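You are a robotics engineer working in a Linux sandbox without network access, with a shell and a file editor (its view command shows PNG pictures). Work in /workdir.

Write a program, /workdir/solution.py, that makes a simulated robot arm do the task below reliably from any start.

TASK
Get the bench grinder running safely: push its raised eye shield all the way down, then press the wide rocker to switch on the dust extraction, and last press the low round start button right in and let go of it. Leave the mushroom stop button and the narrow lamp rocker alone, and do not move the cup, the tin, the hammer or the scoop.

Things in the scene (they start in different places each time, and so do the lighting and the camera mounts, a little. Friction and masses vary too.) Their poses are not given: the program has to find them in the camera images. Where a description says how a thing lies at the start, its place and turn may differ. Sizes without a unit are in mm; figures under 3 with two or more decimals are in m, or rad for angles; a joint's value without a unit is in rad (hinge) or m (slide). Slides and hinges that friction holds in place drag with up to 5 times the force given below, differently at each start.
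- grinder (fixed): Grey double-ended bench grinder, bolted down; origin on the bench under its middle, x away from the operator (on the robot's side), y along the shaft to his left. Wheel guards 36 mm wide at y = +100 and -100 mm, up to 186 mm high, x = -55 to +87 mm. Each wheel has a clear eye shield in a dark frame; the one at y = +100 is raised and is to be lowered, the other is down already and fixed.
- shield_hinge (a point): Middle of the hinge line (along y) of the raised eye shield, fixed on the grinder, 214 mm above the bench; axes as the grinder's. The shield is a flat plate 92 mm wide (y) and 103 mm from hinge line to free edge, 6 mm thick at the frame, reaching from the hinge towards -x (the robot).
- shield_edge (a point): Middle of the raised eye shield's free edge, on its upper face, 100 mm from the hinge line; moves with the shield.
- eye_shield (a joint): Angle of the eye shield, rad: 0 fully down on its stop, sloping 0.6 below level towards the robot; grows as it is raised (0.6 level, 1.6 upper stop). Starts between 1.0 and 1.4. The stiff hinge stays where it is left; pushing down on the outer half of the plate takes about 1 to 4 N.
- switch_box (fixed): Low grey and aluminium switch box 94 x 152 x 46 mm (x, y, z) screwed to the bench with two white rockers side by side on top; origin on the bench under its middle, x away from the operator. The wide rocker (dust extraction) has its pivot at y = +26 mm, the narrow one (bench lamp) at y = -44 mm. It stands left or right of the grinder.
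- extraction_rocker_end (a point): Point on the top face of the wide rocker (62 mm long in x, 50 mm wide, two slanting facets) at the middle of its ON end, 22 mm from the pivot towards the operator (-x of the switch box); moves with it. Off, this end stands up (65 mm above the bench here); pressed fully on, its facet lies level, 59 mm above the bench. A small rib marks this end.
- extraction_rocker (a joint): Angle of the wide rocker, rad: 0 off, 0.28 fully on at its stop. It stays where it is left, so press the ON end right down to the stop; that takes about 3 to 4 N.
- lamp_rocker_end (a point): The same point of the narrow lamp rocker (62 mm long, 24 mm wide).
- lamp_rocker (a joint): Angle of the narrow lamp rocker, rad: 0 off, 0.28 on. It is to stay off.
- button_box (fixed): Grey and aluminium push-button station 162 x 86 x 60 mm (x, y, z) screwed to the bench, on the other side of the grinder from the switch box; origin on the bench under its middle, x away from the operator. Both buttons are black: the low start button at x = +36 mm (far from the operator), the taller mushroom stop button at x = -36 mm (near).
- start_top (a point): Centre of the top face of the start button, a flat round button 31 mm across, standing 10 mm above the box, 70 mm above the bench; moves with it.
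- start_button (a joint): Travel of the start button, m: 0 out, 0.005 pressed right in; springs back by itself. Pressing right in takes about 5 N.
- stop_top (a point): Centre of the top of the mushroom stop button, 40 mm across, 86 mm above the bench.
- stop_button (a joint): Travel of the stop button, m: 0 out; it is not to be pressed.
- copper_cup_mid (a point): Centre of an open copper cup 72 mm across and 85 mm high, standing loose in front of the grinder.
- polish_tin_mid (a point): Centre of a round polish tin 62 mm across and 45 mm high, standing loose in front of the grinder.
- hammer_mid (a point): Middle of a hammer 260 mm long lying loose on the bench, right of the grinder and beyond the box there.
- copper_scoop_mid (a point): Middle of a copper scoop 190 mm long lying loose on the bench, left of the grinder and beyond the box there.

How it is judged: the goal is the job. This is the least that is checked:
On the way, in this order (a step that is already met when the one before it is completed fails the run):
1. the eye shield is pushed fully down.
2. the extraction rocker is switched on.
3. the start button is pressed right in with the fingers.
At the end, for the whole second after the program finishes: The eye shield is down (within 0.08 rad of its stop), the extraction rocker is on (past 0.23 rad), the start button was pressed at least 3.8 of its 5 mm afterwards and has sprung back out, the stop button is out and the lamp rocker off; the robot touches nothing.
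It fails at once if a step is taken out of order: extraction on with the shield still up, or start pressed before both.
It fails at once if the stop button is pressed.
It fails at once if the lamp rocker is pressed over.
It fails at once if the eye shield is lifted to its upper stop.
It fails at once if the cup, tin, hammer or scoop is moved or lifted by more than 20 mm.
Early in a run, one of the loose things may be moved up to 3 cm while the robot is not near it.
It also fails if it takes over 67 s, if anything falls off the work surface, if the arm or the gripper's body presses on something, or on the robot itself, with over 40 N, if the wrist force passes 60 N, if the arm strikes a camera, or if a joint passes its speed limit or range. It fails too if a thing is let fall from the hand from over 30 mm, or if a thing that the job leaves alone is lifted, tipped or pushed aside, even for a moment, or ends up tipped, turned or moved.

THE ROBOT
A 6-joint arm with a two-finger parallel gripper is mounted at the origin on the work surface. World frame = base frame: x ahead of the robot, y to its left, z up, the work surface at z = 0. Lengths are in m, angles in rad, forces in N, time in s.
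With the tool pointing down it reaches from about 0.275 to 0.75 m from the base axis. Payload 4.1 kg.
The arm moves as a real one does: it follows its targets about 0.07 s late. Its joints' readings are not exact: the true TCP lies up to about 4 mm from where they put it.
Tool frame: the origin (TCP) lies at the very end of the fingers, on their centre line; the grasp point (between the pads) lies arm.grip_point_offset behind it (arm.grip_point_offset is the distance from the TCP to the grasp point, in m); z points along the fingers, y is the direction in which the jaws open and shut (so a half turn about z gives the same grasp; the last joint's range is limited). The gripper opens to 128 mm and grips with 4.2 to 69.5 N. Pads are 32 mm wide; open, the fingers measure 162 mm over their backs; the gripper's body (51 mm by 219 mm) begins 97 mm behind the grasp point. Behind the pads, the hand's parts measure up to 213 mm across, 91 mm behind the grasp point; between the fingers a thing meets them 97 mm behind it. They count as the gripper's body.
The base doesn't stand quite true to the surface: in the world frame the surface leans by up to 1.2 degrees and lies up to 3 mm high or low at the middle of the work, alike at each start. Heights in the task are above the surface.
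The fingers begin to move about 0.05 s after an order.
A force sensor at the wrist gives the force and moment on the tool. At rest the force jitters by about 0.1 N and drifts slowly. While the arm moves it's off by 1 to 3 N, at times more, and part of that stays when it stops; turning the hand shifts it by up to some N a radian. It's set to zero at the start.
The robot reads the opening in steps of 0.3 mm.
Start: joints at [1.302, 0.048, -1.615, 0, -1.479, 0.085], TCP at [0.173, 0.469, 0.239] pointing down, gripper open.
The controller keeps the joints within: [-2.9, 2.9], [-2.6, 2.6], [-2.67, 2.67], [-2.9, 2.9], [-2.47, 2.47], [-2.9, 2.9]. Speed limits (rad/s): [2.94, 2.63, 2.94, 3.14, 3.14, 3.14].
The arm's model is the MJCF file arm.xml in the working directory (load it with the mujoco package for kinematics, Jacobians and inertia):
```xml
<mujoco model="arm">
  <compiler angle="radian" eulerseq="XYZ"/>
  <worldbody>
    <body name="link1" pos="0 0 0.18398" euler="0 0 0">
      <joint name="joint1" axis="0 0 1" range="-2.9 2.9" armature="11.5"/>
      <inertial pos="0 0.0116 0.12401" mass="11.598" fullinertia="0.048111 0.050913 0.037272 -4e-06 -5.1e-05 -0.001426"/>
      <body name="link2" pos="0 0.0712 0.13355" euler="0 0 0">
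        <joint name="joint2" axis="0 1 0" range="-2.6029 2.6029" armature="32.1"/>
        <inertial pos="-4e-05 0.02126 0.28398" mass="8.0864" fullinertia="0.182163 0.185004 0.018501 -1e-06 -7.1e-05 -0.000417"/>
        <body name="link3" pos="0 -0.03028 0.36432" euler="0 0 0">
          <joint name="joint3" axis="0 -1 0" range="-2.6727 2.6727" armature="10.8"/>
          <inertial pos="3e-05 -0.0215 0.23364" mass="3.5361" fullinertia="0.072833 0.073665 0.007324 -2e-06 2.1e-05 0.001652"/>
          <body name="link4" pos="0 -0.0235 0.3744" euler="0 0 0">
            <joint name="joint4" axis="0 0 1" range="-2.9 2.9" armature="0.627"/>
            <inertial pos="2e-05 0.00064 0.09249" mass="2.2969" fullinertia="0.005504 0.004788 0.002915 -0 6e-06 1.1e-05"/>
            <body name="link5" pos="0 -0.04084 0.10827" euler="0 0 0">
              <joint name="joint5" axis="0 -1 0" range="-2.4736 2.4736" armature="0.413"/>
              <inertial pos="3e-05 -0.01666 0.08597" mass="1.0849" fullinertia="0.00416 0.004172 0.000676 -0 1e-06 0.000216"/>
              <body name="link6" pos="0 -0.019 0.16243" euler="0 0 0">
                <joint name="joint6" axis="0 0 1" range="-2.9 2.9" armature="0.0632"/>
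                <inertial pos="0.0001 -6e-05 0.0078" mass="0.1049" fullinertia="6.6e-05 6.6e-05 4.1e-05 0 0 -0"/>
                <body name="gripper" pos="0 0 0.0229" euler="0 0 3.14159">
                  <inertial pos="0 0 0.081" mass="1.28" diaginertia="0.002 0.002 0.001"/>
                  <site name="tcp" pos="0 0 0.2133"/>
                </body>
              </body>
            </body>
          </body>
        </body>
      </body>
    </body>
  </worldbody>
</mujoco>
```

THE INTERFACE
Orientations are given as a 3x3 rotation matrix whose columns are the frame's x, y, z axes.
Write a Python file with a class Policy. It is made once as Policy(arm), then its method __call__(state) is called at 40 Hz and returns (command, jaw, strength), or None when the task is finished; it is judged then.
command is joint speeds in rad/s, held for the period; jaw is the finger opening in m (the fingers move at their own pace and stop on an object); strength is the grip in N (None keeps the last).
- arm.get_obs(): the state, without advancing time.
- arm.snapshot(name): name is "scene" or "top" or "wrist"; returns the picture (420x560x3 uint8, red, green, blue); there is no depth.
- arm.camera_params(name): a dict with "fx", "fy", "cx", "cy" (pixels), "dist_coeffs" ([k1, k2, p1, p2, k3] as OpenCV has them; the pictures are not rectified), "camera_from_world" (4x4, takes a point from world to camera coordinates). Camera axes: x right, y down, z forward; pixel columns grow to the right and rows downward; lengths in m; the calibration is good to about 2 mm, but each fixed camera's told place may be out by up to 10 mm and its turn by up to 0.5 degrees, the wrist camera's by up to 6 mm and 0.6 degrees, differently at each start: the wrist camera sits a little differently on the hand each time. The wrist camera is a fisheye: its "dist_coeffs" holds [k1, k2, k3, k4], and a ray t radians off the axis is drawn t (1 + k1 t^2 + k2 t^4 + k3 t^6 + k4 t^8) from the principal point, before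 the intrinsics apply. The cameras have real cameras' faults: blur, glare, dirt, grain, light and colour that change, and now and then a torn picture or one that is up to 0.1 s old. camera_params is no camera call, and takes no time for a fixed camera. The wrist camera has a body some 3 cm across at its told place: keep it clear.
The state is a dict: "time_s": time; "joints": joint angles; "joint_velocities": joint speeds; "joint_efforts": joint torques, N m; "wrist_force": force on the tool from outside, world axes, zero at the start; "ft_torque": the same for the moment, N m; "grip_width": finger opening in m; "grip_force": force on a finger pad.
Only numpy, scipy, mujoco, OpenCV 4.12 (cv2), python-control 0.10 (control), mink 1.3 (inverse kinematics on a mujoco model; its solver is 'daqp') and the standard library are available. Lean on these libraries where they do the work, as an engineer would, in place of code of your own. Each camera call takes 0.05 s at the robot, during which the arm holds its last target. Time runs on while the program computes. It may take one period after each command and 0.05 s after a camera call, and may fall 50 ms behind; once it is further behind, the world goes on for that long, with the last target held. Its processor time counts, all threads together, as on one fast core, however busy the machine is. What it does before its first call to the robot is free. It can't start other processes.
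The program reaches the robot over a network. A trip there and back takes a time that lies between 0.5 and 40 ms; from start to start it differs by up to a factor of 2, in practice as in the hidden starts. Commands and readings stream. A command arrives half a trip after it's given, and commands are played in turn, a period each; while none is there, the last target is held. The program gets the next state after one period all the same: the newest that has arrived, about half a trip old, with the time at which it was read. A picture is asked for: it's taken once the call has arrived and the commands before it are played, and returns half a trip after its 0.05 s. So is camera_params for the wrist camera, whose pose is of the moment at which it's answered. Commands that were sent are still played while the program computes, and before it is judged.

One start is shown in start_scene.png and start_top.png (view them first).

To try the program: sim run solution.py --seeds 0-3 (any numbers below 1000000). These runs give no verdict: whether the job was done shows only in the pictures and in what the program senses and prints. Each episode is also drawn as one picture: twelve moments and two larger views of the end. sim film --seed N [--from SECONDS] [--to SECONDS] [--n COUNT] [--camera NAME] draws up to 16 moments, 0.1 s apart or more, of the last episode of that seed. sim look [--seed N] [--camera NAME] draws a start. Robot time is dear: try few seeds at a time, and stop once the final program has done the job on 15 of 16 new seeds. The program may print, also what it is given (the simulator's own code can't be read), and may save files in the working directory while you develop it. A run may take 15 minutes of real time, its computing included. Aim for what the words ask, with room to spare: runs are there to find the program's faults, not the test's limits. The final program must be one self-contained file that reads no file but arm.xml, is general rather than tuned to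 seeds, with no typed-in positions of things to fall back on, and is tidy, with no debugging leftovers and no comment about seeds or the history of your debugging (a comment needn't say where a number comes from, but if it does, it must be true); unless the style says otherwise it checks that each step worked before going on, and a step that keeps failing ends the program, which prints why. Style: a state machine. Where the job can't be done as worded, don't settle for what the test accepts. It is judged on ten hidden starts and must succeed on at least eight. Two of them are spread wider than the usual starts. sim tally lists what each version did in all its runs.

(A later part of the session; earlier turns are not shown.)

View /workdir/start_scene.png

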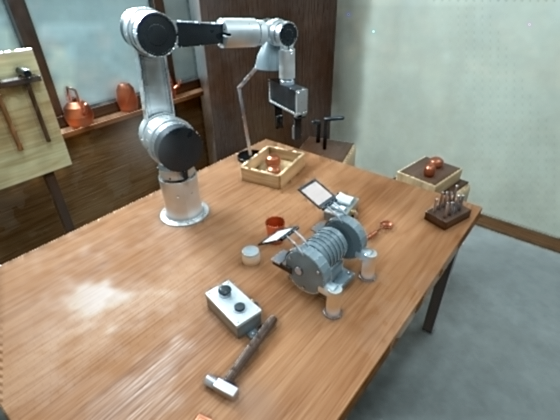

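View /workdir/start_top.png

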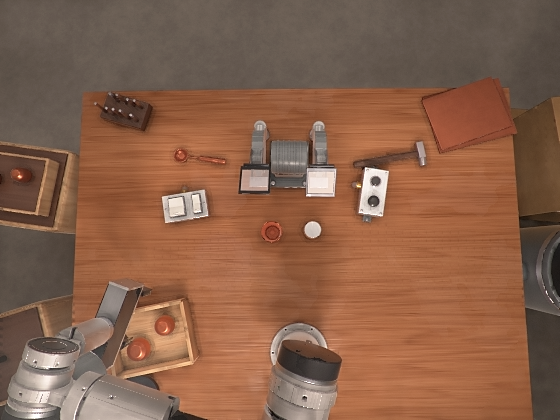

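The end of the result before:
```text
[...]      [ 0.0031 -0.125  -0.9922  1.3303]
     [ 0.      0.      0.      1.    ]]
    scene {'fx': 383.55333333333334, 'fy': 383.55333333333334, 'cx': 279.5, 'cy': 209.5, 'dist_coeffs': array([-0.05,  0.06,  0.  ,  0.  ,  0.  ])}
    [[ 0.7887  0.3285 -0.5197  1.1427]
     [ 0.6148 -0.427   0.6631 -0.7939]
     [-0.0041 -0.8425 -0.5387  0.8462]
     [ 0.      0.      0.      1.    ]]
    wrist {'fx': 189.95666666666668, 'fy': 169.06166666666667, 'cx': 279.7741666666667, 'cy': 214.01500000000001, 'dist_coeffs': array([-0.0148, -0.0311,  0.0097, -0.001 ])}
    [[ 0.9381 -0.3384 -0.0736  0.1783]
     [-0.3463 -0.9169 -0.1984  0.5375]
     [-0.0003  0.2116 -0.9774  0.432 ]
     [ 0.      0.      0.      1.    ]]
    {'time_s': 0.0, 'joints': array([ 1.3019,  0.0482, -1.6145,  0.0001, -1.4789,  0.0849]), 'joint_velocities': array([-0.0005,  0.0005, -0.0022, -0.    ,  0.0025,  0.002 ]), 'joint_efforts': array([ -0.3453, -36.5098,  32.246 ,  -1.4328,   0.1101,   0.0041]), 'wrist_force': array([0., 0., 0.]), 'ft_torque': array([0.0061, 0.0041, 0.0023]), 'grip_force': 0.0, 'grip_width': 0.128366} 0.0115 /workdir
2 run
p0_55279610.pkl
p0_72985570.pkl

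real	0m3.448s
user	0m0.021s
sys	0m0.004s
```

```bash
cd /workdir; cat > k.py <<'E'
import numpy as np, pickle, mujoco, cv2
np.set_printoptions(precision=4,suppress=True)
m=mujoco.MjModel.from_xml_path('arm.xml'); D=mujoco.MjData(m)
def fk(q):
    D.qpos[:]=q; mujoco.mj_kinematics(m,D); T=np.eye(4); T[:3,:3]=D.site_xmat[0].reshape(3,3); T[:3,3]=D.site_xpos[0]; return T
d=pickle.load(open('data/p0_72985570.pkl','rb'))
T=fk(d['st']['joints']); print(T); print(np.linalg.inv(T)@np.linalg.inv(d['wrist'][1]['camera_from_world']))
a=np.mean(d['top'][0],0).astype('u1')[100:260,150:440,::-1]; b=np.mean(d['scene'][0],0).astype('u1')[160:350,150:440,::-1]
cv2.imwrite('m.png',cv2.resize(np.vstack([a,b]),None,fx=4,fy=4,interpolation=cv2.INTER_CUBIC))
E
python k.py
```

View /workdir/m.png

```text
[[ 0.3464  0.9381 -0.0001  0.1732]
 [ 0.9381 -0.3464 -0.      0.469 ]
 [-0.     -0.0001 -1.      0.2385]
 [ 0.      0.      0.      1.    ]]
[[ 0.0001 -0.9774 -0.2115  0.066 ]
 [ 1.      0.0002 -0.0002 -0.019 ]
 [ 0.0002 -0.2115  0.9774 -0.1935]
 [ 0.      0.      0.      1.    ]]
```

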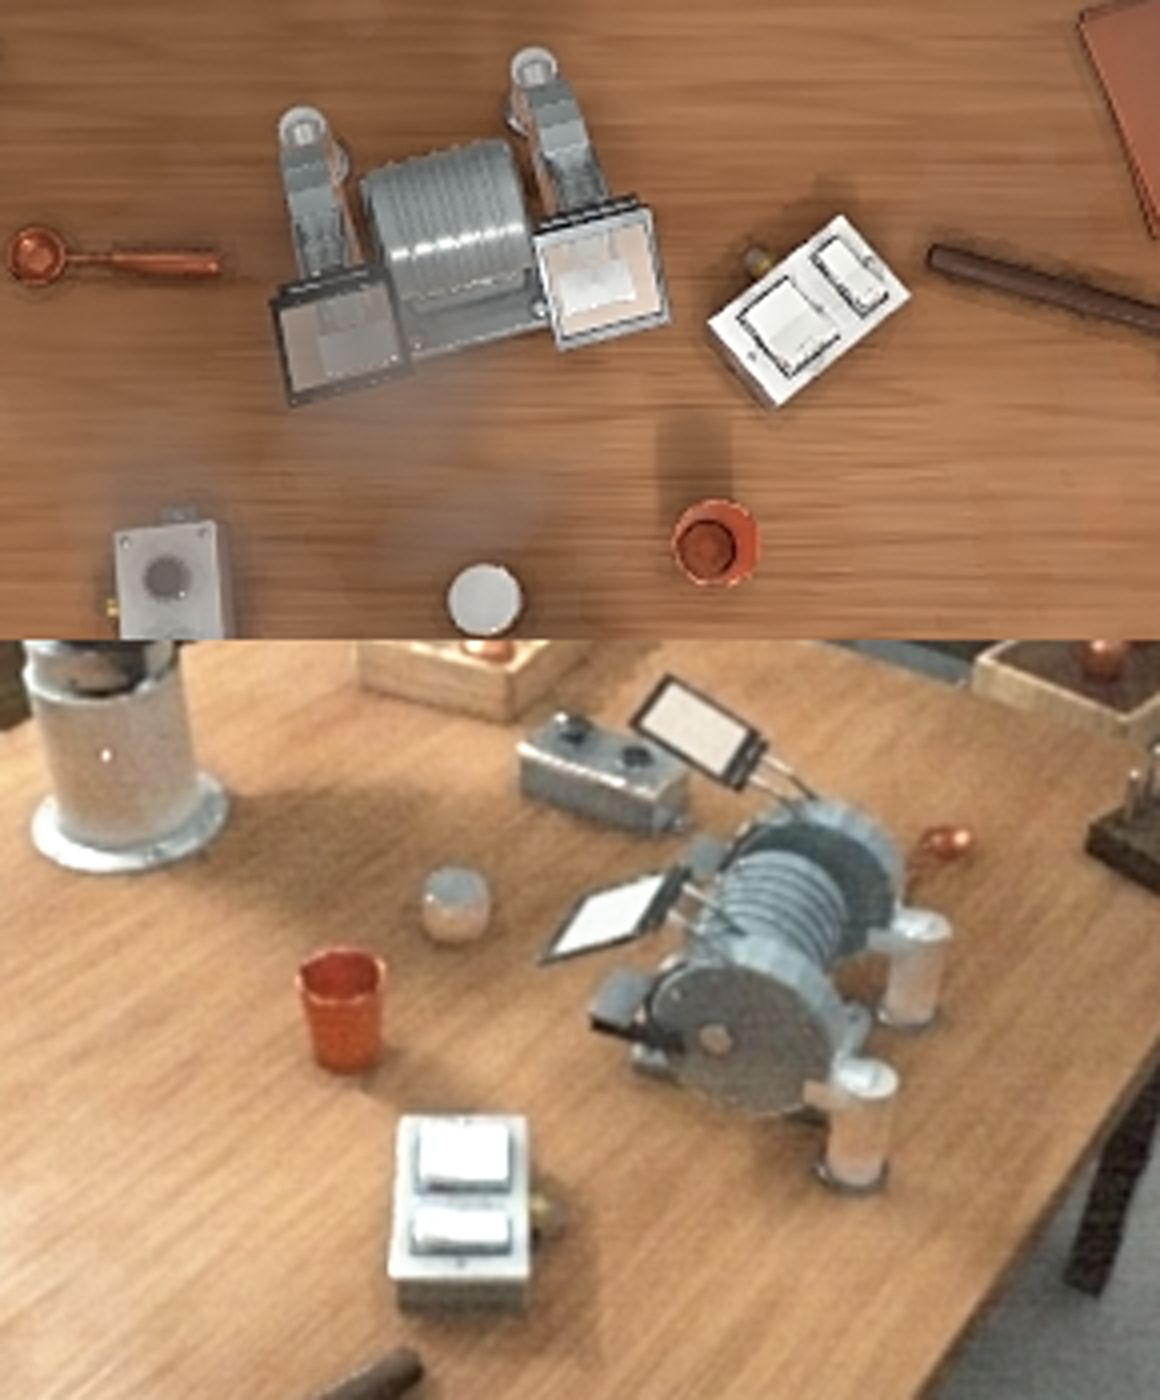

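```bash
cd /workdir; mkdir -p tops; for s in $(seq 0 59); do f=$(sim look --seed $s --camera top | awk '{print $2}'); mv $f tops/$s.png; done; python -c "
import cv2,numpy as np
for k in range(2):
  im=[cv2.resize(cv2.imread(f'tops/{i}.png')[90:300,120:480],None,fx=1.1,fy=1.1) for i in range(30*k,30*k+30)]
  cv2.imwrite(f'm{k}.png',np.vstack([np.hstack(im[i:i+5]) for i in range(0,30,5)]))"; sim tally
```

View /workdir/m0.png

View /workdir/m1.png

```text
version 1, probe0.py: 2 runs, on seeds 0-1; peak wrist force 0 N, highest fall 0 mm, largest shift of a thing to be left alone 0 mm
The program as it stands hasn't run.
```

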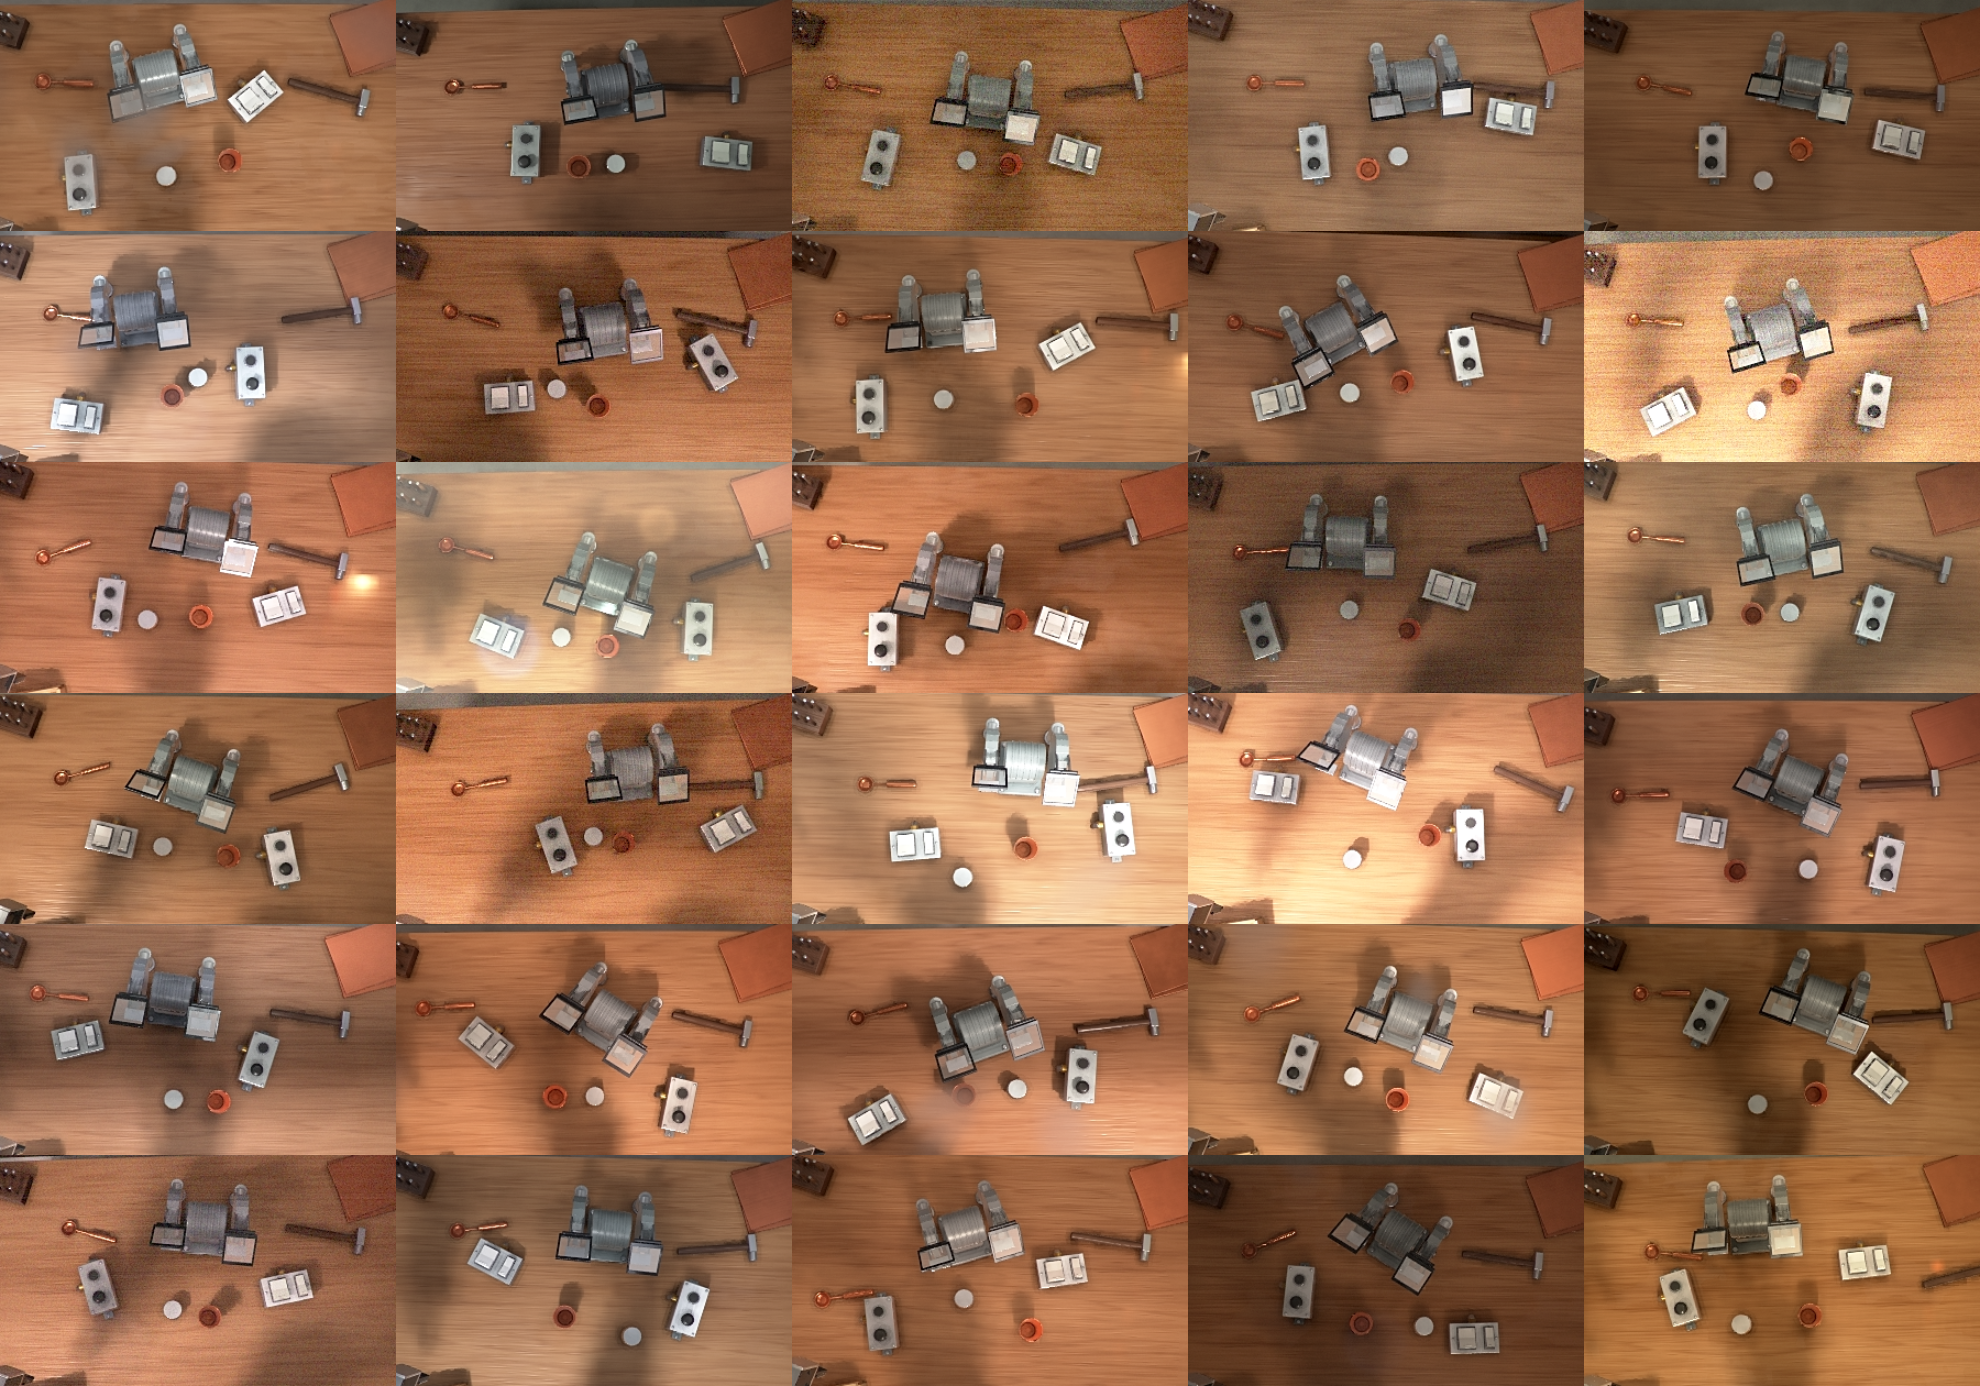

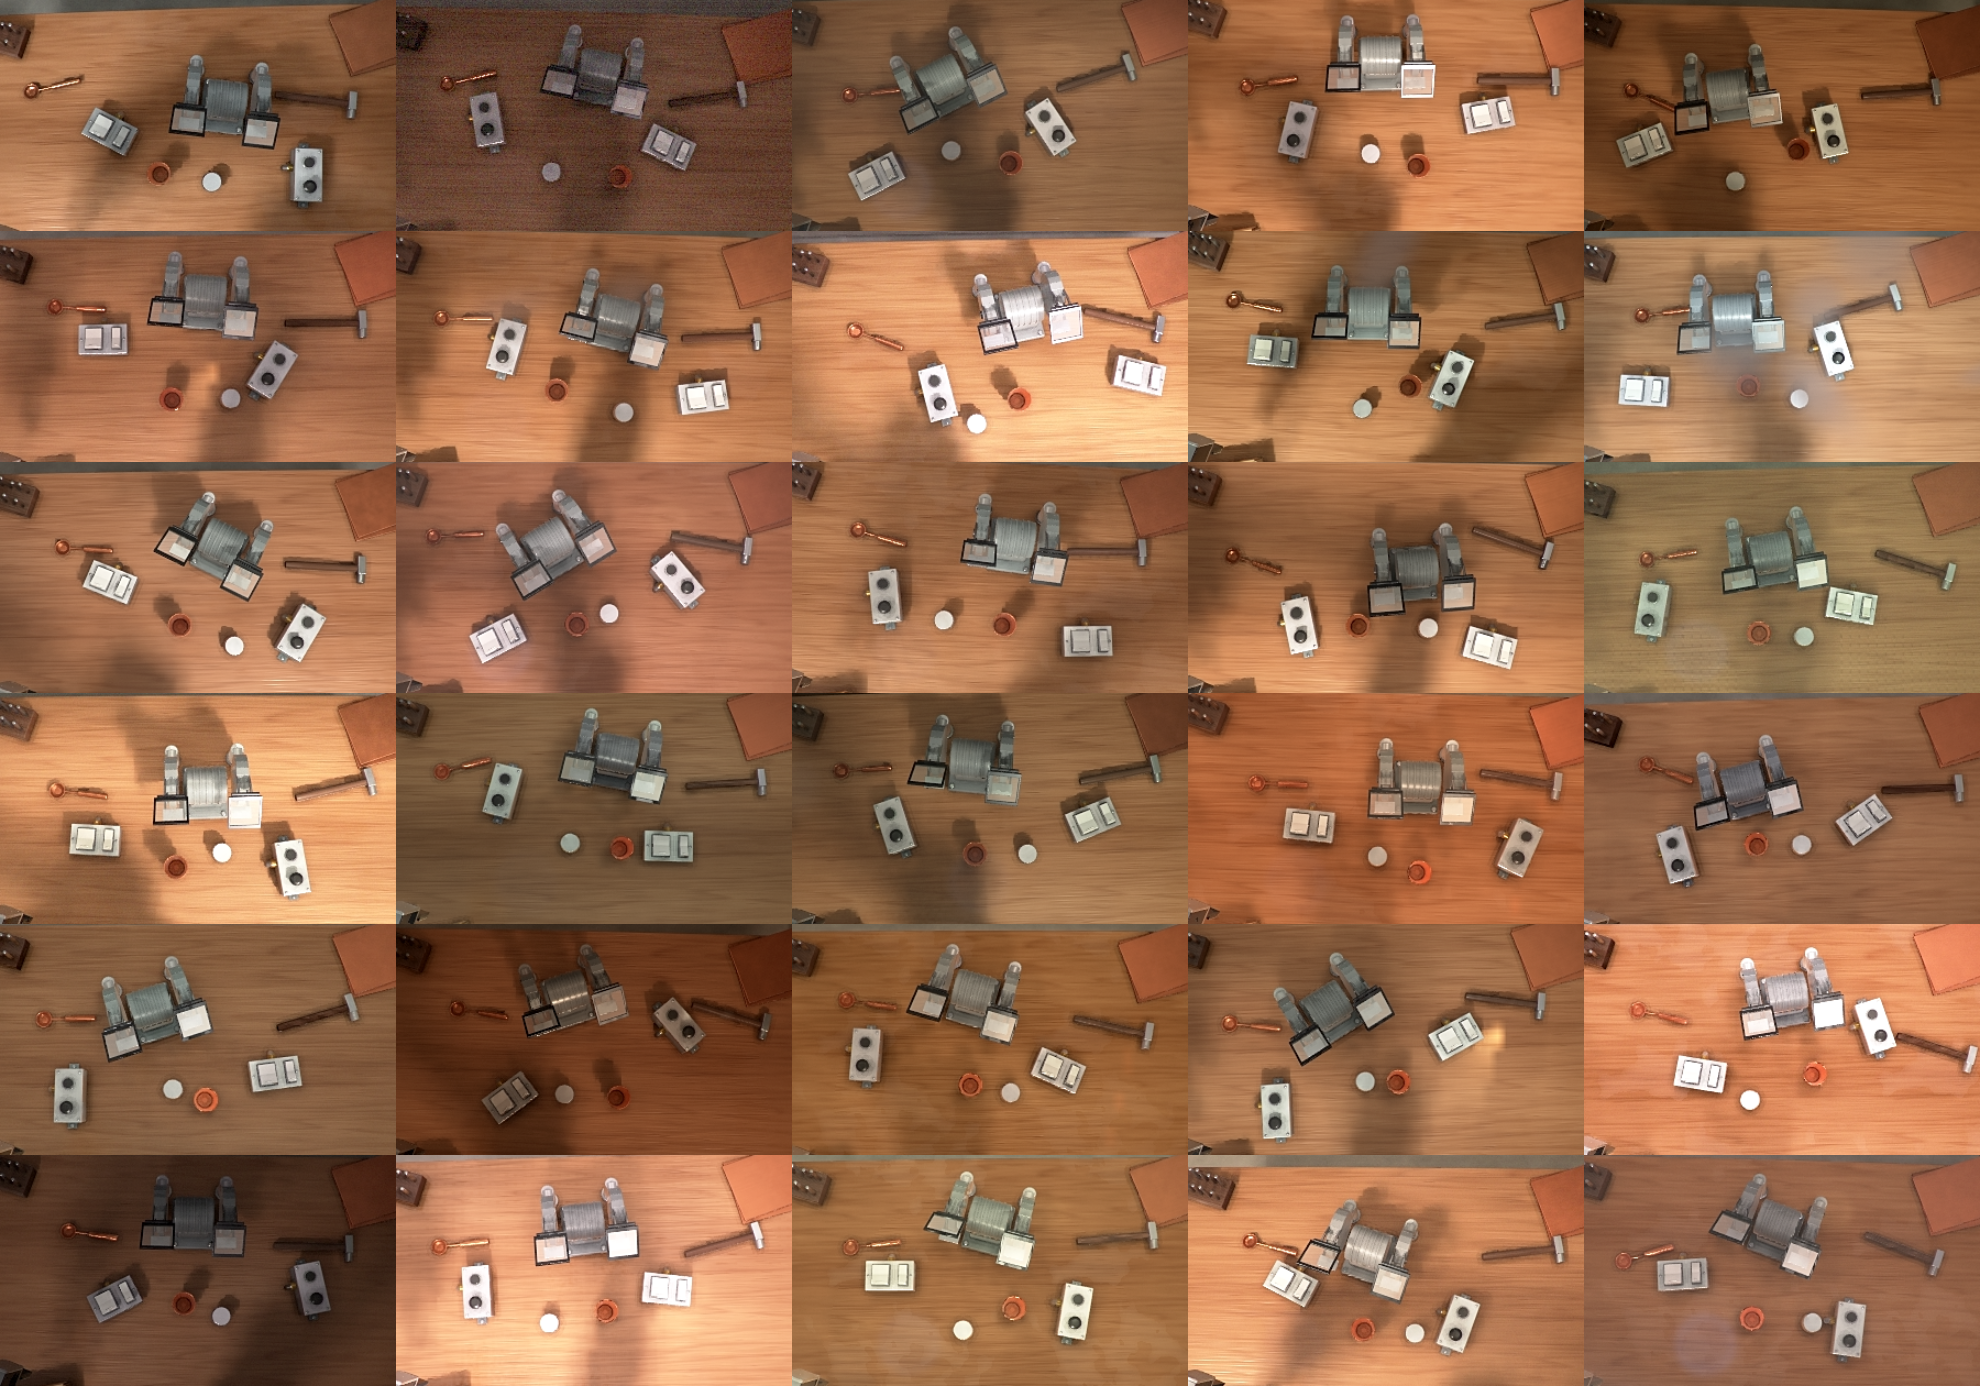

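```bash
cd /workdir; cat > vis.py <<'E'
import numpy as np, cv2
def rot_z(a):
    c,s=np.cos(a),np.sin(a); return np.array([[c,-s,0],[s,c,0],[0,0,1.]])
def place(pose,pts):
    return np.asarray(pts,float)@rot_z(pose[2]).T+[pose[0],pose[1],0]
class View:
    def __init__(s,img,p):
        s.image=np.asarray(img,np.float32); s.p=p; s.T=np.array(p['camera_from_world'])
    def project(s,P):
        p=s.p; C=P@s.T[:3,:3].T+s.T[:3,3]; k=p['dist_coeffs']; x,y,z=C[...,0],C[...,1],C[...,2]
        if len(k)==4:
            r=np.hypot(x,y)+1e-12; t=np.arctan2(r,z); g=t*np.polyval([*k[::-1],1],t*t)/r; u,v=x*g,y*g
        else:
            x,y=x/z,y/z; r=x*x+y*y; g=1+r*(k[0]+r*(k[1]+r*k[4]))
            u=x*g+2*k[2]*x*y+k[3]*(r+2*x*x); v=y*g+k[2]*(r+2*y*y)+2*k[3]*x*y
        return np.stack([p['fx']*u+p['cx'],p['fy']*v+p['cy']],-1)
    def sample(s,P):
        uv=s.project(P).astype(np.float32); return cv2.remap(s.image,uv,None,cv2.INTER_CUBIC,borderMode=cv2.BORDER_REPLICATE).clip(0,255)
def grid(xs,ys,z):
    X,Y=np.meshgrid(xs,ys,indexing='ij'); return np.stack([X,Y,np.full_like(X,z)],-1)
def rect(P,x0,x1,y0,y1): return (P[...,0]>x0)&(P[...,0]<x1)&(P[...,1]>y0)&(P[...,1]<y1)
def disc(P,x,y,r): return np.hypot(P[...,0]-x,P[...,1]-y)<r
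def t_grinder(P):
    Q=P.copy(); Q[...,1]=abs(Q[...,1])
    return rect(Q,-.085,.06,-1,.066)|rect(Q,-.06,.125,.082,.118)|rect(Q,-.125,-.035,.054,.146),None
def t_button(P):
    b=rect(P,-.081,.081,-.043,.043); return b, b&~disc(P,.036,0,.017)&~disc(P,-.036,0,.02)
def t_switch(P):
    b=rect(P,-.047,.047,-.076,.076); return b,b
def coarse(v,fn,z,half):
    c=.004; xs=np.arange(.12,.92,c); ys=np.arange(-.65,.65,c)
    im=cv2.GaussianBlur(v.sample(grid(xs,ys,z)),(0,0),.7)
    g=np.log((im[...,2]+8)/(im[...,0]+8)); lo,hi=np.percentile(g[20:150,40:-40],[50,97]); g=np.clip((g-lo)/(hi-lo),0,1).astype('f4')
    b=np.log(im[...,2]+8)
    t=np.arange(-half,half+1)*c; G=grid(t,t,0); best=None;
    yaws=np.radians(np.arange(-60,61,4)); S=[]
    for a in yaws:
        tg,tb=fn(G@rot_z(a))
        f=lambda I,T: cv2.matchTemplate(I,cv2.GaussianBlur(T.astype('f4'),(0,0),.8),cv2.TM_CCOEFF_NORMED)
        s=f(g,tg)
        if tb is not None: s=(s+f(b,tb))/2
        S.append(s)
    S=np.array(S); k,i,j=np.unravel_index(S.argmax(),S.shape); sc=S.max(); S[:,max(i-15,0):i+15,max(j-15,0):j+15]=0
    return np.array([xs[i+half],ys[j+half],yaws[k]]),sc,S.max()
if __name__=='__main__':
    import pickle,time
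    np.set_printoptions(precision=3,suppress=True,linewidth=200)
    p=pickle.load(open('data/p0_72985570.pkl','rb'))['top'][1]; A=[[],[],[]]
    for s in range(60):
        v=View(cv2.imread(f'tops/{s}.png')[...,::-1],p); t=time.process_time(); o=[]
        for k,(fn,z,h) in enumerate([(t_grinder,.16,48),(t_switch,.046,28),(t_button,.06,28)]):
            r=coarse(v,fn,z,h); o+=[r[0],np.array(r[1:])]
            u=np.arange(.18,-.18,-.0007); A[k].append(v.sample(place(r[0],grid(u,u,z))))
        print(s,*o,round(time.process_time()-t,2))
    cv2.imwrite('m.png',np.hstack([np.mean(a,0) for a in A])[...,::-1])
E
python vis.py
```

View /workdir/m.png

```text
0 [0.672 0.098 0.279] [0.895 0.523] [ 0.628 -0.202  0.698] [0.961 0.711] [0.368 0.334 0.07 ] [0.922 0.888] 0.22
1 [ 0.64  -0.062  0.209] [0.839 0.541] [ 0.448 -0.426 -0.14 ] [0.935 0.608] [ 0.46   0.186 -0.07 ] [0.844 0.72 ] 0.18
2 [ 0.604 -0.014 -0.14 ] [0.839 0.498] [ 0.444 -0.282 -0.279] [0.938 0.734] [ 0.44   0.31  -0.209] [0.921 0.767] 0.19
3 [ 0.656 -0.106  0.14 ] [0.877 0.491] [ 0.564 -0.41  -0.209] [0.937 0.689] [0.456 0.198 0.07 ] [0.952 0.739] 0.18
4 [ 0.66  -0.078 -0.209] [0.861 0.491] [ 0.492 -0.382 -0.209] [0.959 0.645] [0.46 0.19 0.  ] [0.949 0.767] 0.18
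5 [0.656 0.162 0.07 ] [0.834 0.516] [ 0.356  0.35  -0.14 ] [0.828 0.643] [ 0.484 -0.178  0.   ] [0.892 0.612] 0.18
6 [ 0.612 -0.05   0.14 ] [0.856 0.53 ] [0.412 0.238 0.07 ] [0.923 0.764] [ 0.516 -0.386  0.489] [0.843 0.645] 0.18
7 [0.648 0.118 0.07 ] [0.857 0.532] [ 0.568 -0.258  0.489] [0.945 0.649] [0.388 0.342 0.   ] [0.926 0.866] 0.17
8 [0.608 0.134 0.489] [0.85  0.487] [0.404 0.31  0.279] [0.823 0.716] [ 0.544 -0.266  0.14 ] [0.936 0.652] 0.18
9 [0.608 0.006 0.279] [0.88 0.54] [0.372 0.326 0.489] [0.854 0.703] [ 0.4   -0.298 -0.209] [0.911 0.756] 0.18
10 [ 0.696 -0.046 -0.209] [0.874 0.51 ] [ 0.476 -0.27   0.279] [0.927 0.638] [ 0.488  0.25  -0.14 ] [0.881 0.753] 0.18
11 [ 0.54  -0.058 -0.349] [0.89  0.484] [ 0.392  0.274 -0.349] [0.772 0.685] [ 0.408 -0.338 -0.07 ] [0.887 0.667] 0.18
12 [ 0.548  0.078 -0.209] [0.853 0.503] [ 0.412 -0.238 -0.349] [0.941 0.689] [ 0.408 -0.234  1.047] [0.809 0.784] 0.17
13 [ 0.676  0.098 -0.07 ] [0.886 0.528] [ 0.528 -0.218 -0.279] [0.957 0.691] [0.408 0.358 0.349] [0.848 0.798] 0.17
14 [ 0.66  -0.022  0.209] [0.871 0.515] [0.456 0.29  0.209] [0.891 0.803] [ 0.456 -0.302 -0.349] [0.941 0.678] 0.17
15 [ 0.64   0.002 -0.349] [0.824 0.485] [ 0.476  0.246 -0.209] [0.883 0.712] [ 0.412 -0.274  0.209] [0.932 0.683] 0.17
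16 [ 0.672 -0.13   0.14 ] [0.814 0.485] [ 0.5   -0.434  0.489] [0.936 0.705] [ 0.5   -0.43  -1.047] [0.867 0.849] 0.17
17 [ 0.684 -0.122 -0.07 ] [0.855 0.515] [0.46 0.21 0.07] [0.945 0.642] [ 0.5   -0.418  0.07 ] [0.864 0.686] 0.18
18 [ 0.708  0.042 -0.419] [0.839 0.547] [ 0.64   0.326 -0.14 ] [0.855 0.696] [ 0.484 -0.278  0.   ] [0.924 0.634] 0.17
19 [ 0.632 -0.062 -0.419] [0.887 0.499] [ 0.504  0.226 -0.14 ] [0.908 0.71 ] [ 0.396 -0.338 -0.209] [0.905 0.694] 0.18
20 [ 0.688  0.058 -0.209] [0.895 0.482] [0.568 0.35  0.209] [0.93  0.756] [ 0.504 -0.206 -0.349] [0.908 0.726] 0.17
21 [ 0.624 -0.058 -0.628] [0.889 0.514] [ 0.56   0.31  -0.698] [0.901 0.645] [ 0.364 -0.278 -0.209] [0.85  0.814] 0.17
22 [0.588 0.01  0.349] [0.886 0.494] [0.328 0.326 0.489] [0.922 0.657] [ 0.328  0.322 -1.047] [0.838 0.807] 0.18
23 [ 0.62  -0.082 -0.419] [0.847 0.554] [ 0.388 -0.358 -0.419] [0.851 0.764] [ 0.5    0.246 -0.349] [0.927 0.76 ] 0.18
24 [ 0.668 -0.134 -0.349] [0.849 0.503] [ 0.444 -0.326 -0.698] [0.866 0.826] [ 0.644  0.21  -0.489] [0.914 0.782] 0.18
25 [ 0.696 -0.042 -0.14 ] [0.835 0.517] [ 0.508 -0.294  0.209] [0.933 0.684] [0.52  0.286 0.279] [0.842 0.734] 0.18
26 [ 0.668 -0.066 -0.14 ] [0.876 0.508] [ 0.6    0.286 -0.489] [0.931 0.793] [ 0.444 -0.31  -0.349] [0.916 0.838] 0.18
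27 [0.672 0.054 0.279] [0.871 0.479] [ 0.564 -0.246  0.14 ] [0.933 0.661] [0.408 0.31  0.14 ] [0.91  0.711] 0.18
28 [ 0.656 -0.05  -0.628] [0.888 0.531] [ 0.356 -0.286  0.   ] [0.939 0.722] [ 0.504  0.246 -0.07 ] [0.948 0.669] 0.18
29 [0.692 0.074 0.14 ] [0.79 0.51] [ 0.592 -0.278  0.14 ] [0.959 0.755] [0.484 0.294 0.279] [0.925 0.721] 0.18
30 [ 0.592 -0.098 -0.14 ] [0.886 0.521] [ 0.52   0.25  -0.489] [0.878 0.681] [ 0.384 -0.354 -0.07 ] [0.889 0.785] 0.18
31 [ 0.676 -0.034 -0.209] [0.775 0.473] [ 0.468 -0.25  -0.489] [0.915 0.703] [0.556 0.306 0.209] [0.926 0.804] 0.18
32 [0.66  0.118 0.419] [0.875 0.519] [0.384 0.326 0.489] [0.912 0.844] [ 0.532 -0.206  0.559] [0.931 0.812] 0.19
33 [ 0.716 -0.006  0.   ] [0.858 0.499] [ 0.568 -0.342  0.14 ] [0.899 0.722] [ 0.524  0.25  -0.209] [0.916 0.714] 0.18
34 [0.624 0.138 0.14 ] [0.841 0.507] [0.48  0.402 0.349] [0.934 0.681] [ 0.516 -0.166  0.209] [0.868 0.8  ] 0.18
35 [ 0.692 -0.038 -0.07 ] [0.811 0.49 ] [0.592 0.274 0.   ] [0.932 0.76 ] [ 0.492 -0.25  -0.559] [0.869 0.66 ] 0.18
36 [ 0.636 -0.086 -0.209] [0.868 0.582] [ 0.408 -0.354  0.14 ] [0.943 0.758] [ 0.568  0.246 -0.279] [0.926 0.714] 0.19
37 [ 0.664 -0.118  0.209] [0.863 0.535] [ 0.472 -0.486 -0.279] [0.887 0.714] [0.428 0.138 0.279] [0.86  0.732] 0.19
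38 [ 0.672  0.03  -0.07 ] [0.82  0.488] [ 0.556  0.33  -0.07 ] [0.853 0.825] [ 0.464 -0.218 -0.419] [0.895 0.615] 0.18
39 [0.648 0.126 0.   ] [0.836 0.507] [ 0.436  0.402 -0.07 ] [0.955 0.696] [ 0.56  -0.178  0.279] [0.867 0.688] 0.18
40 [ 0.652 -0.082 -0.489] [0.877 0.519] [ 0.556  0.25  -0.419] [0.94  0.781] [ 0.396 -0.334 -0.559] [0.871 0.817] 0.18
41 [0.656 0.106 0.559] [0.874 0.531] [0.384 0.274 0.489] [0.92  0.859] [ 0.56  -0.278  0.698] [0.917 0.823] 0.18
42 [ 0.66 -0.09 -0.14] [0.861 0.559] [ 0.368 -0.318  0.   ] [0.961 0.65 ] [0.512 0.302 0.14 ] [0.9   0.679] 0.18
43 [ 0.58  -0.106  0.07 ] [0.851 0.511] [ 0.348 -0.334 -0.279] [0.915 0.68 ] [0.424 0.242 0.209] [0.893 0.762] 0.18
44 [0.624 0.014 0.14 ] [0.838 0.545] [ 0.476 -0.234 -0.209] [0.871 0.712] [ 0.472  0.374 -0.14 ] [0.931 0.678] 0.18
45 [ 0.616 -0.042  0.   ] [0.875 0.497] [ 0.476  0.294 -0.07 ] [0.924 0.596] [ 0.384 -0.306  0.14 ] [0.84  0.646] 0.19
46 [ 0.708 -0.086 -0.209] [0.893 0.525] [ 0.448 -0.25  -0.07 ] [0.955 0.76 ] [ 0.624  0.258 -0.279] [0.931 0.679] 0.19
47 [ 0.696  0.038 -0.14 ] [0.86  0.542] [ 0.532 -0.342  0.349] [0.931 0.773] [0.516 0.27  0.349] [0.927 0.826] 0.18
48 [ 0.628 -0.118  0.   ] [0.896 0.532] [ 0.52   0.214 -0.14 ] [0.939 0.837] [ 0.444 -0.43  -0.489] [0.93  0.688] 0.19
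49 [0.624 0.09  0.279] [0.81  0.564] [ 0.532 -0.274  0.628] [0.931 0.713] [0.428 0.302 0.279] [0.893 0.846] 0.19
50 [0.648 0.118 0.279] [0.908 0.53 ] [ 0.46  -0.258  0.14 ] [0.969 0.648] [0.4  0.37 0.  ] [0.938 0.731] 0.2
51 [0.68  0.054 0.349] [0.86 0.52] [0.392 0.238 0.628] [0.939 0.82 ] [ 0.612 -0.286  0.698] [0.889 0.823] 0.19
52 [ 0.684  0.034 -0.349] [0.842 0.481] [ 0.472 -0.23  -0.419] [0.951 0.679] [ 0.524  0.358 -0.07 ] [0.935 0.84 ] 0.18
53 [0.648 0.146 0.559] [0.904 0.529] [ 0.576 -0.238  0.489] [0.924 0.645] [0.352 0.314 0.07 ] [0.921 0.845] 0.19
54 [ 0.684 -0.034  0.209] [0.891 0.504] [ 0.464  0.23  -0.14 ] [0.962 0.734] [ 0.608 -0.31   0.279] [0.873 0.733] 0.19
55 [ 0.704 -0.006 -0.07 ] [0.844 0.541] [0.48  0.234 0.489] [0.911 0.743] [ 0.508 -0.37   0.209] [0.917 0.8  ] 0.19
56 [0.692 0.01  0.14 ] [0.872 0.509] [ 0.508 -0.246 -0.14 ] [0.915 0.615] [0.504 0.338 0.07 ] [0.899 0.69 ] 0.19
57 [ 0.692 -0.014 -0.279] [0.82  0.497] [0.556 0.286 0.   ] [0.959 0.764] [ 0.44  -0.278 -0.209] [0.957 0.691] 0.18
58 [ 0.62   0.038 -0.419] [0.812 0.554] [ 0.532  0.274 -0.489] [0.797 0.784] [ 0.404 -0.238 -0.349] [0.917 0.699] 0.18
59 [ 0.684 -0.002 -0.419] [0.852 0.532] [0.56  0.286 0.07 ] [0.949 0.68 ] [ 0.384 -0.222 -0.14 ] [0.882 0.694] 0.18
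[ WARN:0@10.711] global loadsave.cpp:1063 imwrite_ Unsupported depth image for selected encoder is fallbacked to CV_8U.
```

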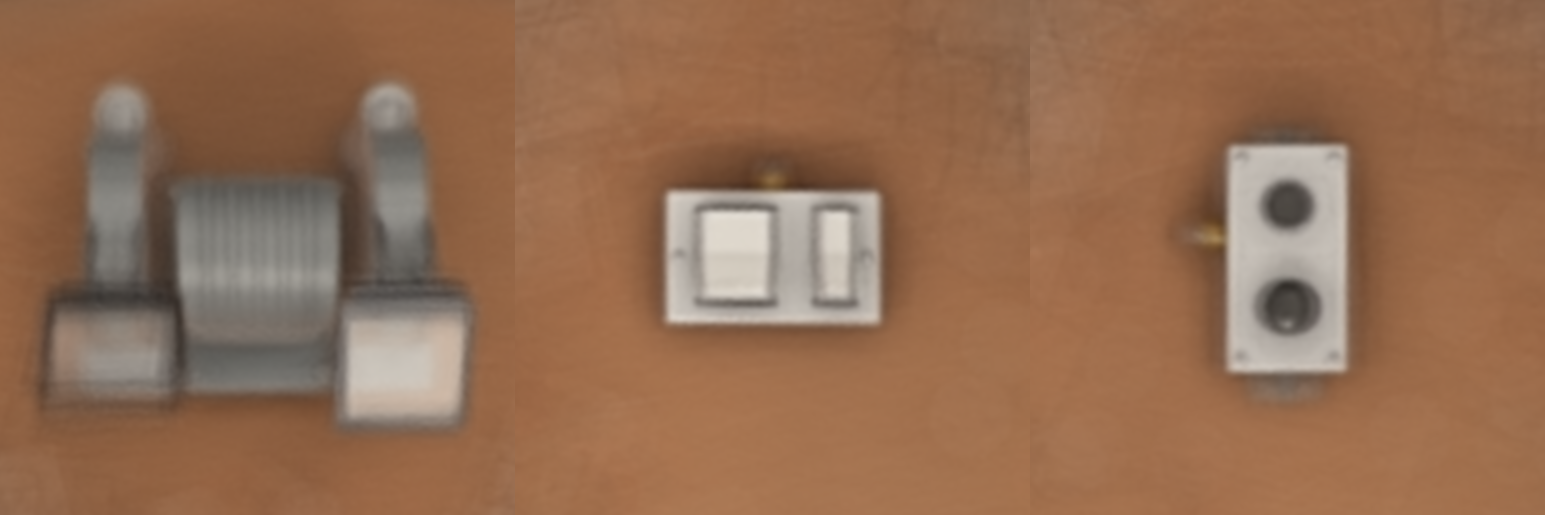

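```bash
cd /workdir; sed '/^if __name__/,$d' vis.py > probe1.py; cat >> probe1.py <<'E'
import mujoco, pickle
np.set_printoptions(precision=4,suppress=True)
DT=.025
def down(yaw): return rot_z(yaw)@np.diag([1.,-1,-1])
class Policy:
    def __init__(s,arm):
        s.arm=arm; s.m=mujoco.MjModel.from_xml_path('arm.xml'); s.d=mujoco.MjData(s.m); s.g=s.run(); s.jaw=.128
    def fk(s,q):
        s.d.qpos[:]=q; mujoco.mj_kinematics(s.m,s.d); mujoco.mj_comPos(s.m,s.d); return s.d.site_xpos[0].copy(), s.d.site_xmat[0].reshape(3,3).copy()
    def step(s,p,yaw):
        q=s.q.copy()
        for _ in range(3):
            x,R=s.fk(q); J=np.zeros((6,6)); mujoco.mj_jacSite(s.m,s.d,J[:3],J[3:],0)
            q+=np.linalg.solve(J,np.r_[p-x,cv2.Rodrigues(down(yaw)@R.T)[0].ravel()])
        v=(q-s.q)/DT; s.q=q; s.p=p; s.yaw=yaw; return v
    def move(s,p,yaw):
        p=np.array(p);p0,y0=s.p,s.yaw; n=int(max(np.linalg.norm(p-p0)/.25,abs(yaw-y0)/1.3,.5)/DT)
        for i in range(1,n+1):
            u=.5-.5*np.cos(np.pi*i/n); yield s.step(p0+u*(p-p0),y0+u*(yaw-y0))
        for i in range(14): yield np.zeros(6)
    def look(s,n): return [s.arm.snapshot(n) for _ in range(3)],s.arm.camera_params(n),s.st['joints']
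    def run(s):
        s.q=s.st['joints'].copy(); s.p,R=s.fk(s.q); s.yaw=np.arctan2(R[1,0],R[0,0])
        d={n:s.look(n) for n in('top','scene')}; v=View(np.median(d['top'][0],0),d['top'][1])
        yield from s.move([.25,.42,.36],s.yaw)
        for nm,fn,z,h,off,zz in [('g',t_grinder,.16,48,[-.07,0.03,0],.34),('s',t_switch,.046,28,[0,0,0],.25),('b',t_button,.06,28,[0,0,0],.25)]:
            c=coarse(v,fn,z,h)[0]; d[nm]=c; p=place(c,off); a=np.arctan2(p[1],p[0]); sg=1 if s.yaw>a else -1
            yield from s.move([p[0],p[1],.35],a+sg*np.pi/2)
            for k in (0,1):
                yield from s.move([p[0],p[1],zz],a+sg*np.pi/2*(1-2*k)); d[nm+str(k)]=s.look('wrist')
                print(nm,s.st['time_s'],s.st['joints']-s.q,s.st['wrist_force'])
            if nm!='b': yield from s.move([p[0],p[1],.35],s.yaw)
        s.jaw=0
        for i in range(60):
            yield np.zeros(6)
            if i%10==9: print(s.st['grip_width'],end=' ')
        d['c']=s.look('wrist'); d['cs']=s.look('scene')
        pickle.dump(d,open('data/p1_%d.pkl'%(int(d['top'][0][0].sum())),'wb'))
    def __call__(s,st):
        s.st=st; v=next(s.g,None)
        return None if v is None else (v,s.jaw,20)
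E
time sim run probe1.py --seeds 0,2,9,11 ; ls data
```

```text
seed 0: ran (24.28 s)
  peaks (forces smoothed over 0.04 s; joint_speed as a share of its limit): {'wrist_N': 3.08, 'joint_speed': 0.65}
  printed:
    g 4.3083 [ 0.0001 -0.0002  0.0002 -0.      0.     -0.    ] [-4.0463 -0.1652 -0.3315]
    g 7.2083 [-0.     -0.0002  0.0002 -0.      0.      0.    ] [  1.0301 -15.0494  -0.0182]
    s 10.6417 [ 0.0008 -0.0005  0.007  -0.0004 -0.0003 -0.    ] [ -2.31   -16.1632   0.2535]
    s 13.5417 [ 0.      0.      0.0002 -0.0001  0.0001  0.0001] [-0.6194  0.0648  0.0074]
    b 18.125 [-0.0006  0.0001  0.0067 -0.0001 -0.0001 -0.    ] [-7.5868 -2.5752  0.2259]
    b 21.025 [ 0.     -0.      0.0003 -0.0001  0.      0.0001] [  4.7392 -12.3363   0.0821]
    0.094804 0.041866 0.001384 0.000346 0.000346 0.000346 
seed 2: ran (24.53 s)
  peaks (forces smoothed over 0.04 s; joint_speed as a share of its limit): {'wrist_N': 3.07, 'joint_speed': 0.65}
  printed:
    g 4.4083 [ 0.0001 -0.      0.0001 -0.      0.     -0.0001] [0.4068 0.6319 0.2557]
    g 7.3167 [-0.     -0.0001  0.0001 -0.      0.0001 -0.    ] [-3.9141  0.7942  0.0884]
    s 10.85 [ 0.0007  0.0002  0.0074 -0.0004 -0.0002 -0.    ] [-3.175   1.6442  0.3741]
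    s 13.75 [-0.      0.0001  0.0001 -0.0001  0.     -0.0001] [-0.1797 -0.389   0.0926]
    b 18.3583 [-0.0005  0.0002  0.0074 -0.0003 -0.0002 -0.    ] [0.0554 1.8005 0.4542]
    b 21.2667 [ 0.      0.0001  0.0001 -0.0003  0.     -0.0001] [-3.4316 -0.0451  0.0571]
    0.094804 0.041866 0.001384 0.000346 0.000346 0.000346 
seed 9: ran (24.79 s)
  peaks (forces smoothed over 0.04 s; joint_speed as a share of its limit): {'wrist_N': 3.09, 'joint_speed': 0.65}
  printed:
    g 4.4333 [ 0.0001 -0.      0.0001 -0.0001  0.     -0.0001] [-0.1675  1.3913 -0.0158]
    g 7.3333 [-0.     -0.      0.0001 -0.0001  0.     -0.0001] [-6.4056  0.2855 -0.3516]
    s 10.9667 [-0.0007  0.0002  0.0074 -0.0001 -0.0002  0.    ] [-5.2405 -1.4872  0.3411]
    s 13.8667 [-0.     -0.      0.0001 -0.0001 -0.     -0.0001] [-0.8919  2.955  -0.2794]
    b 18.625 [ 0.0007  0.0002  0.0066 -0.0003 -0.0001  0.    ] [-0.3546 -1.2065  0.168 ]
    b 21.525 [ 0.      0.0001  0.0003 -0.0001  0.      0.    ] [-5.9128  2.4675 -0.2392]
    0.094804 0.041866 0.001384 0.000346 0.000346 0.000346 
seed 11: ran (24.42 s)
  peaks (forces smoothed over 0.04 s; joint_speed as a share of its limit): {'wrist_N': 3.08, 'joint_speed': 0.65}
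  printed:
    g 4.3083 [ 0.     -0.      0.0001 -0.0001  0.     -0.0001] [ 0.7836 -0.0932  0.2187]
    g 7.2167 [-0.     -0.      0.0001 -0.0001  0.     -0.0001] [-0.152   4.4208  0.0723]
    s 10.6417 [-0.0003  0.0002  0.0067 -0.0001  0.0001 -0.    ] [-1.443   3.4955  0.5334]
    s 13.55 [-0.      0.      0.0003 -0.0001  0.0001 -0.0001] [1.895  0.6482 0.1939]
    b 18.2583 [ 0.0007  0.0002  0.0067 -0.0001 -0.0002 -0.    ] [-0.4572  0.1754  0.1532]
    b 21.1583 [ 0.     -0.      0.0003 -0.0001  0.      0.    ] [1.4029 4.1068 0.3838]
    0.094804 0.041866 0.001384 0.000346 0.000346 0.000346 
seed 0 drawn, picture: /workdir/pics/film_6_0.png
seed 2 drawn, picture: /workdir/pics/film_6_2.png
seed 9 drawn, picture: /workdir/pics/film_6_9.png
seed 11 drawn, picture: /workdir/pics/film_6_11.png
4 run
p0_55279610.pkl
p0_72985570.pkl
p1_103489851.pkl
p1_107519880.pkl
p1_62277294.pkl
p1_72985570.pkl

real	0m22.046s
user	0m0.024s
sys	0m0.000s
```

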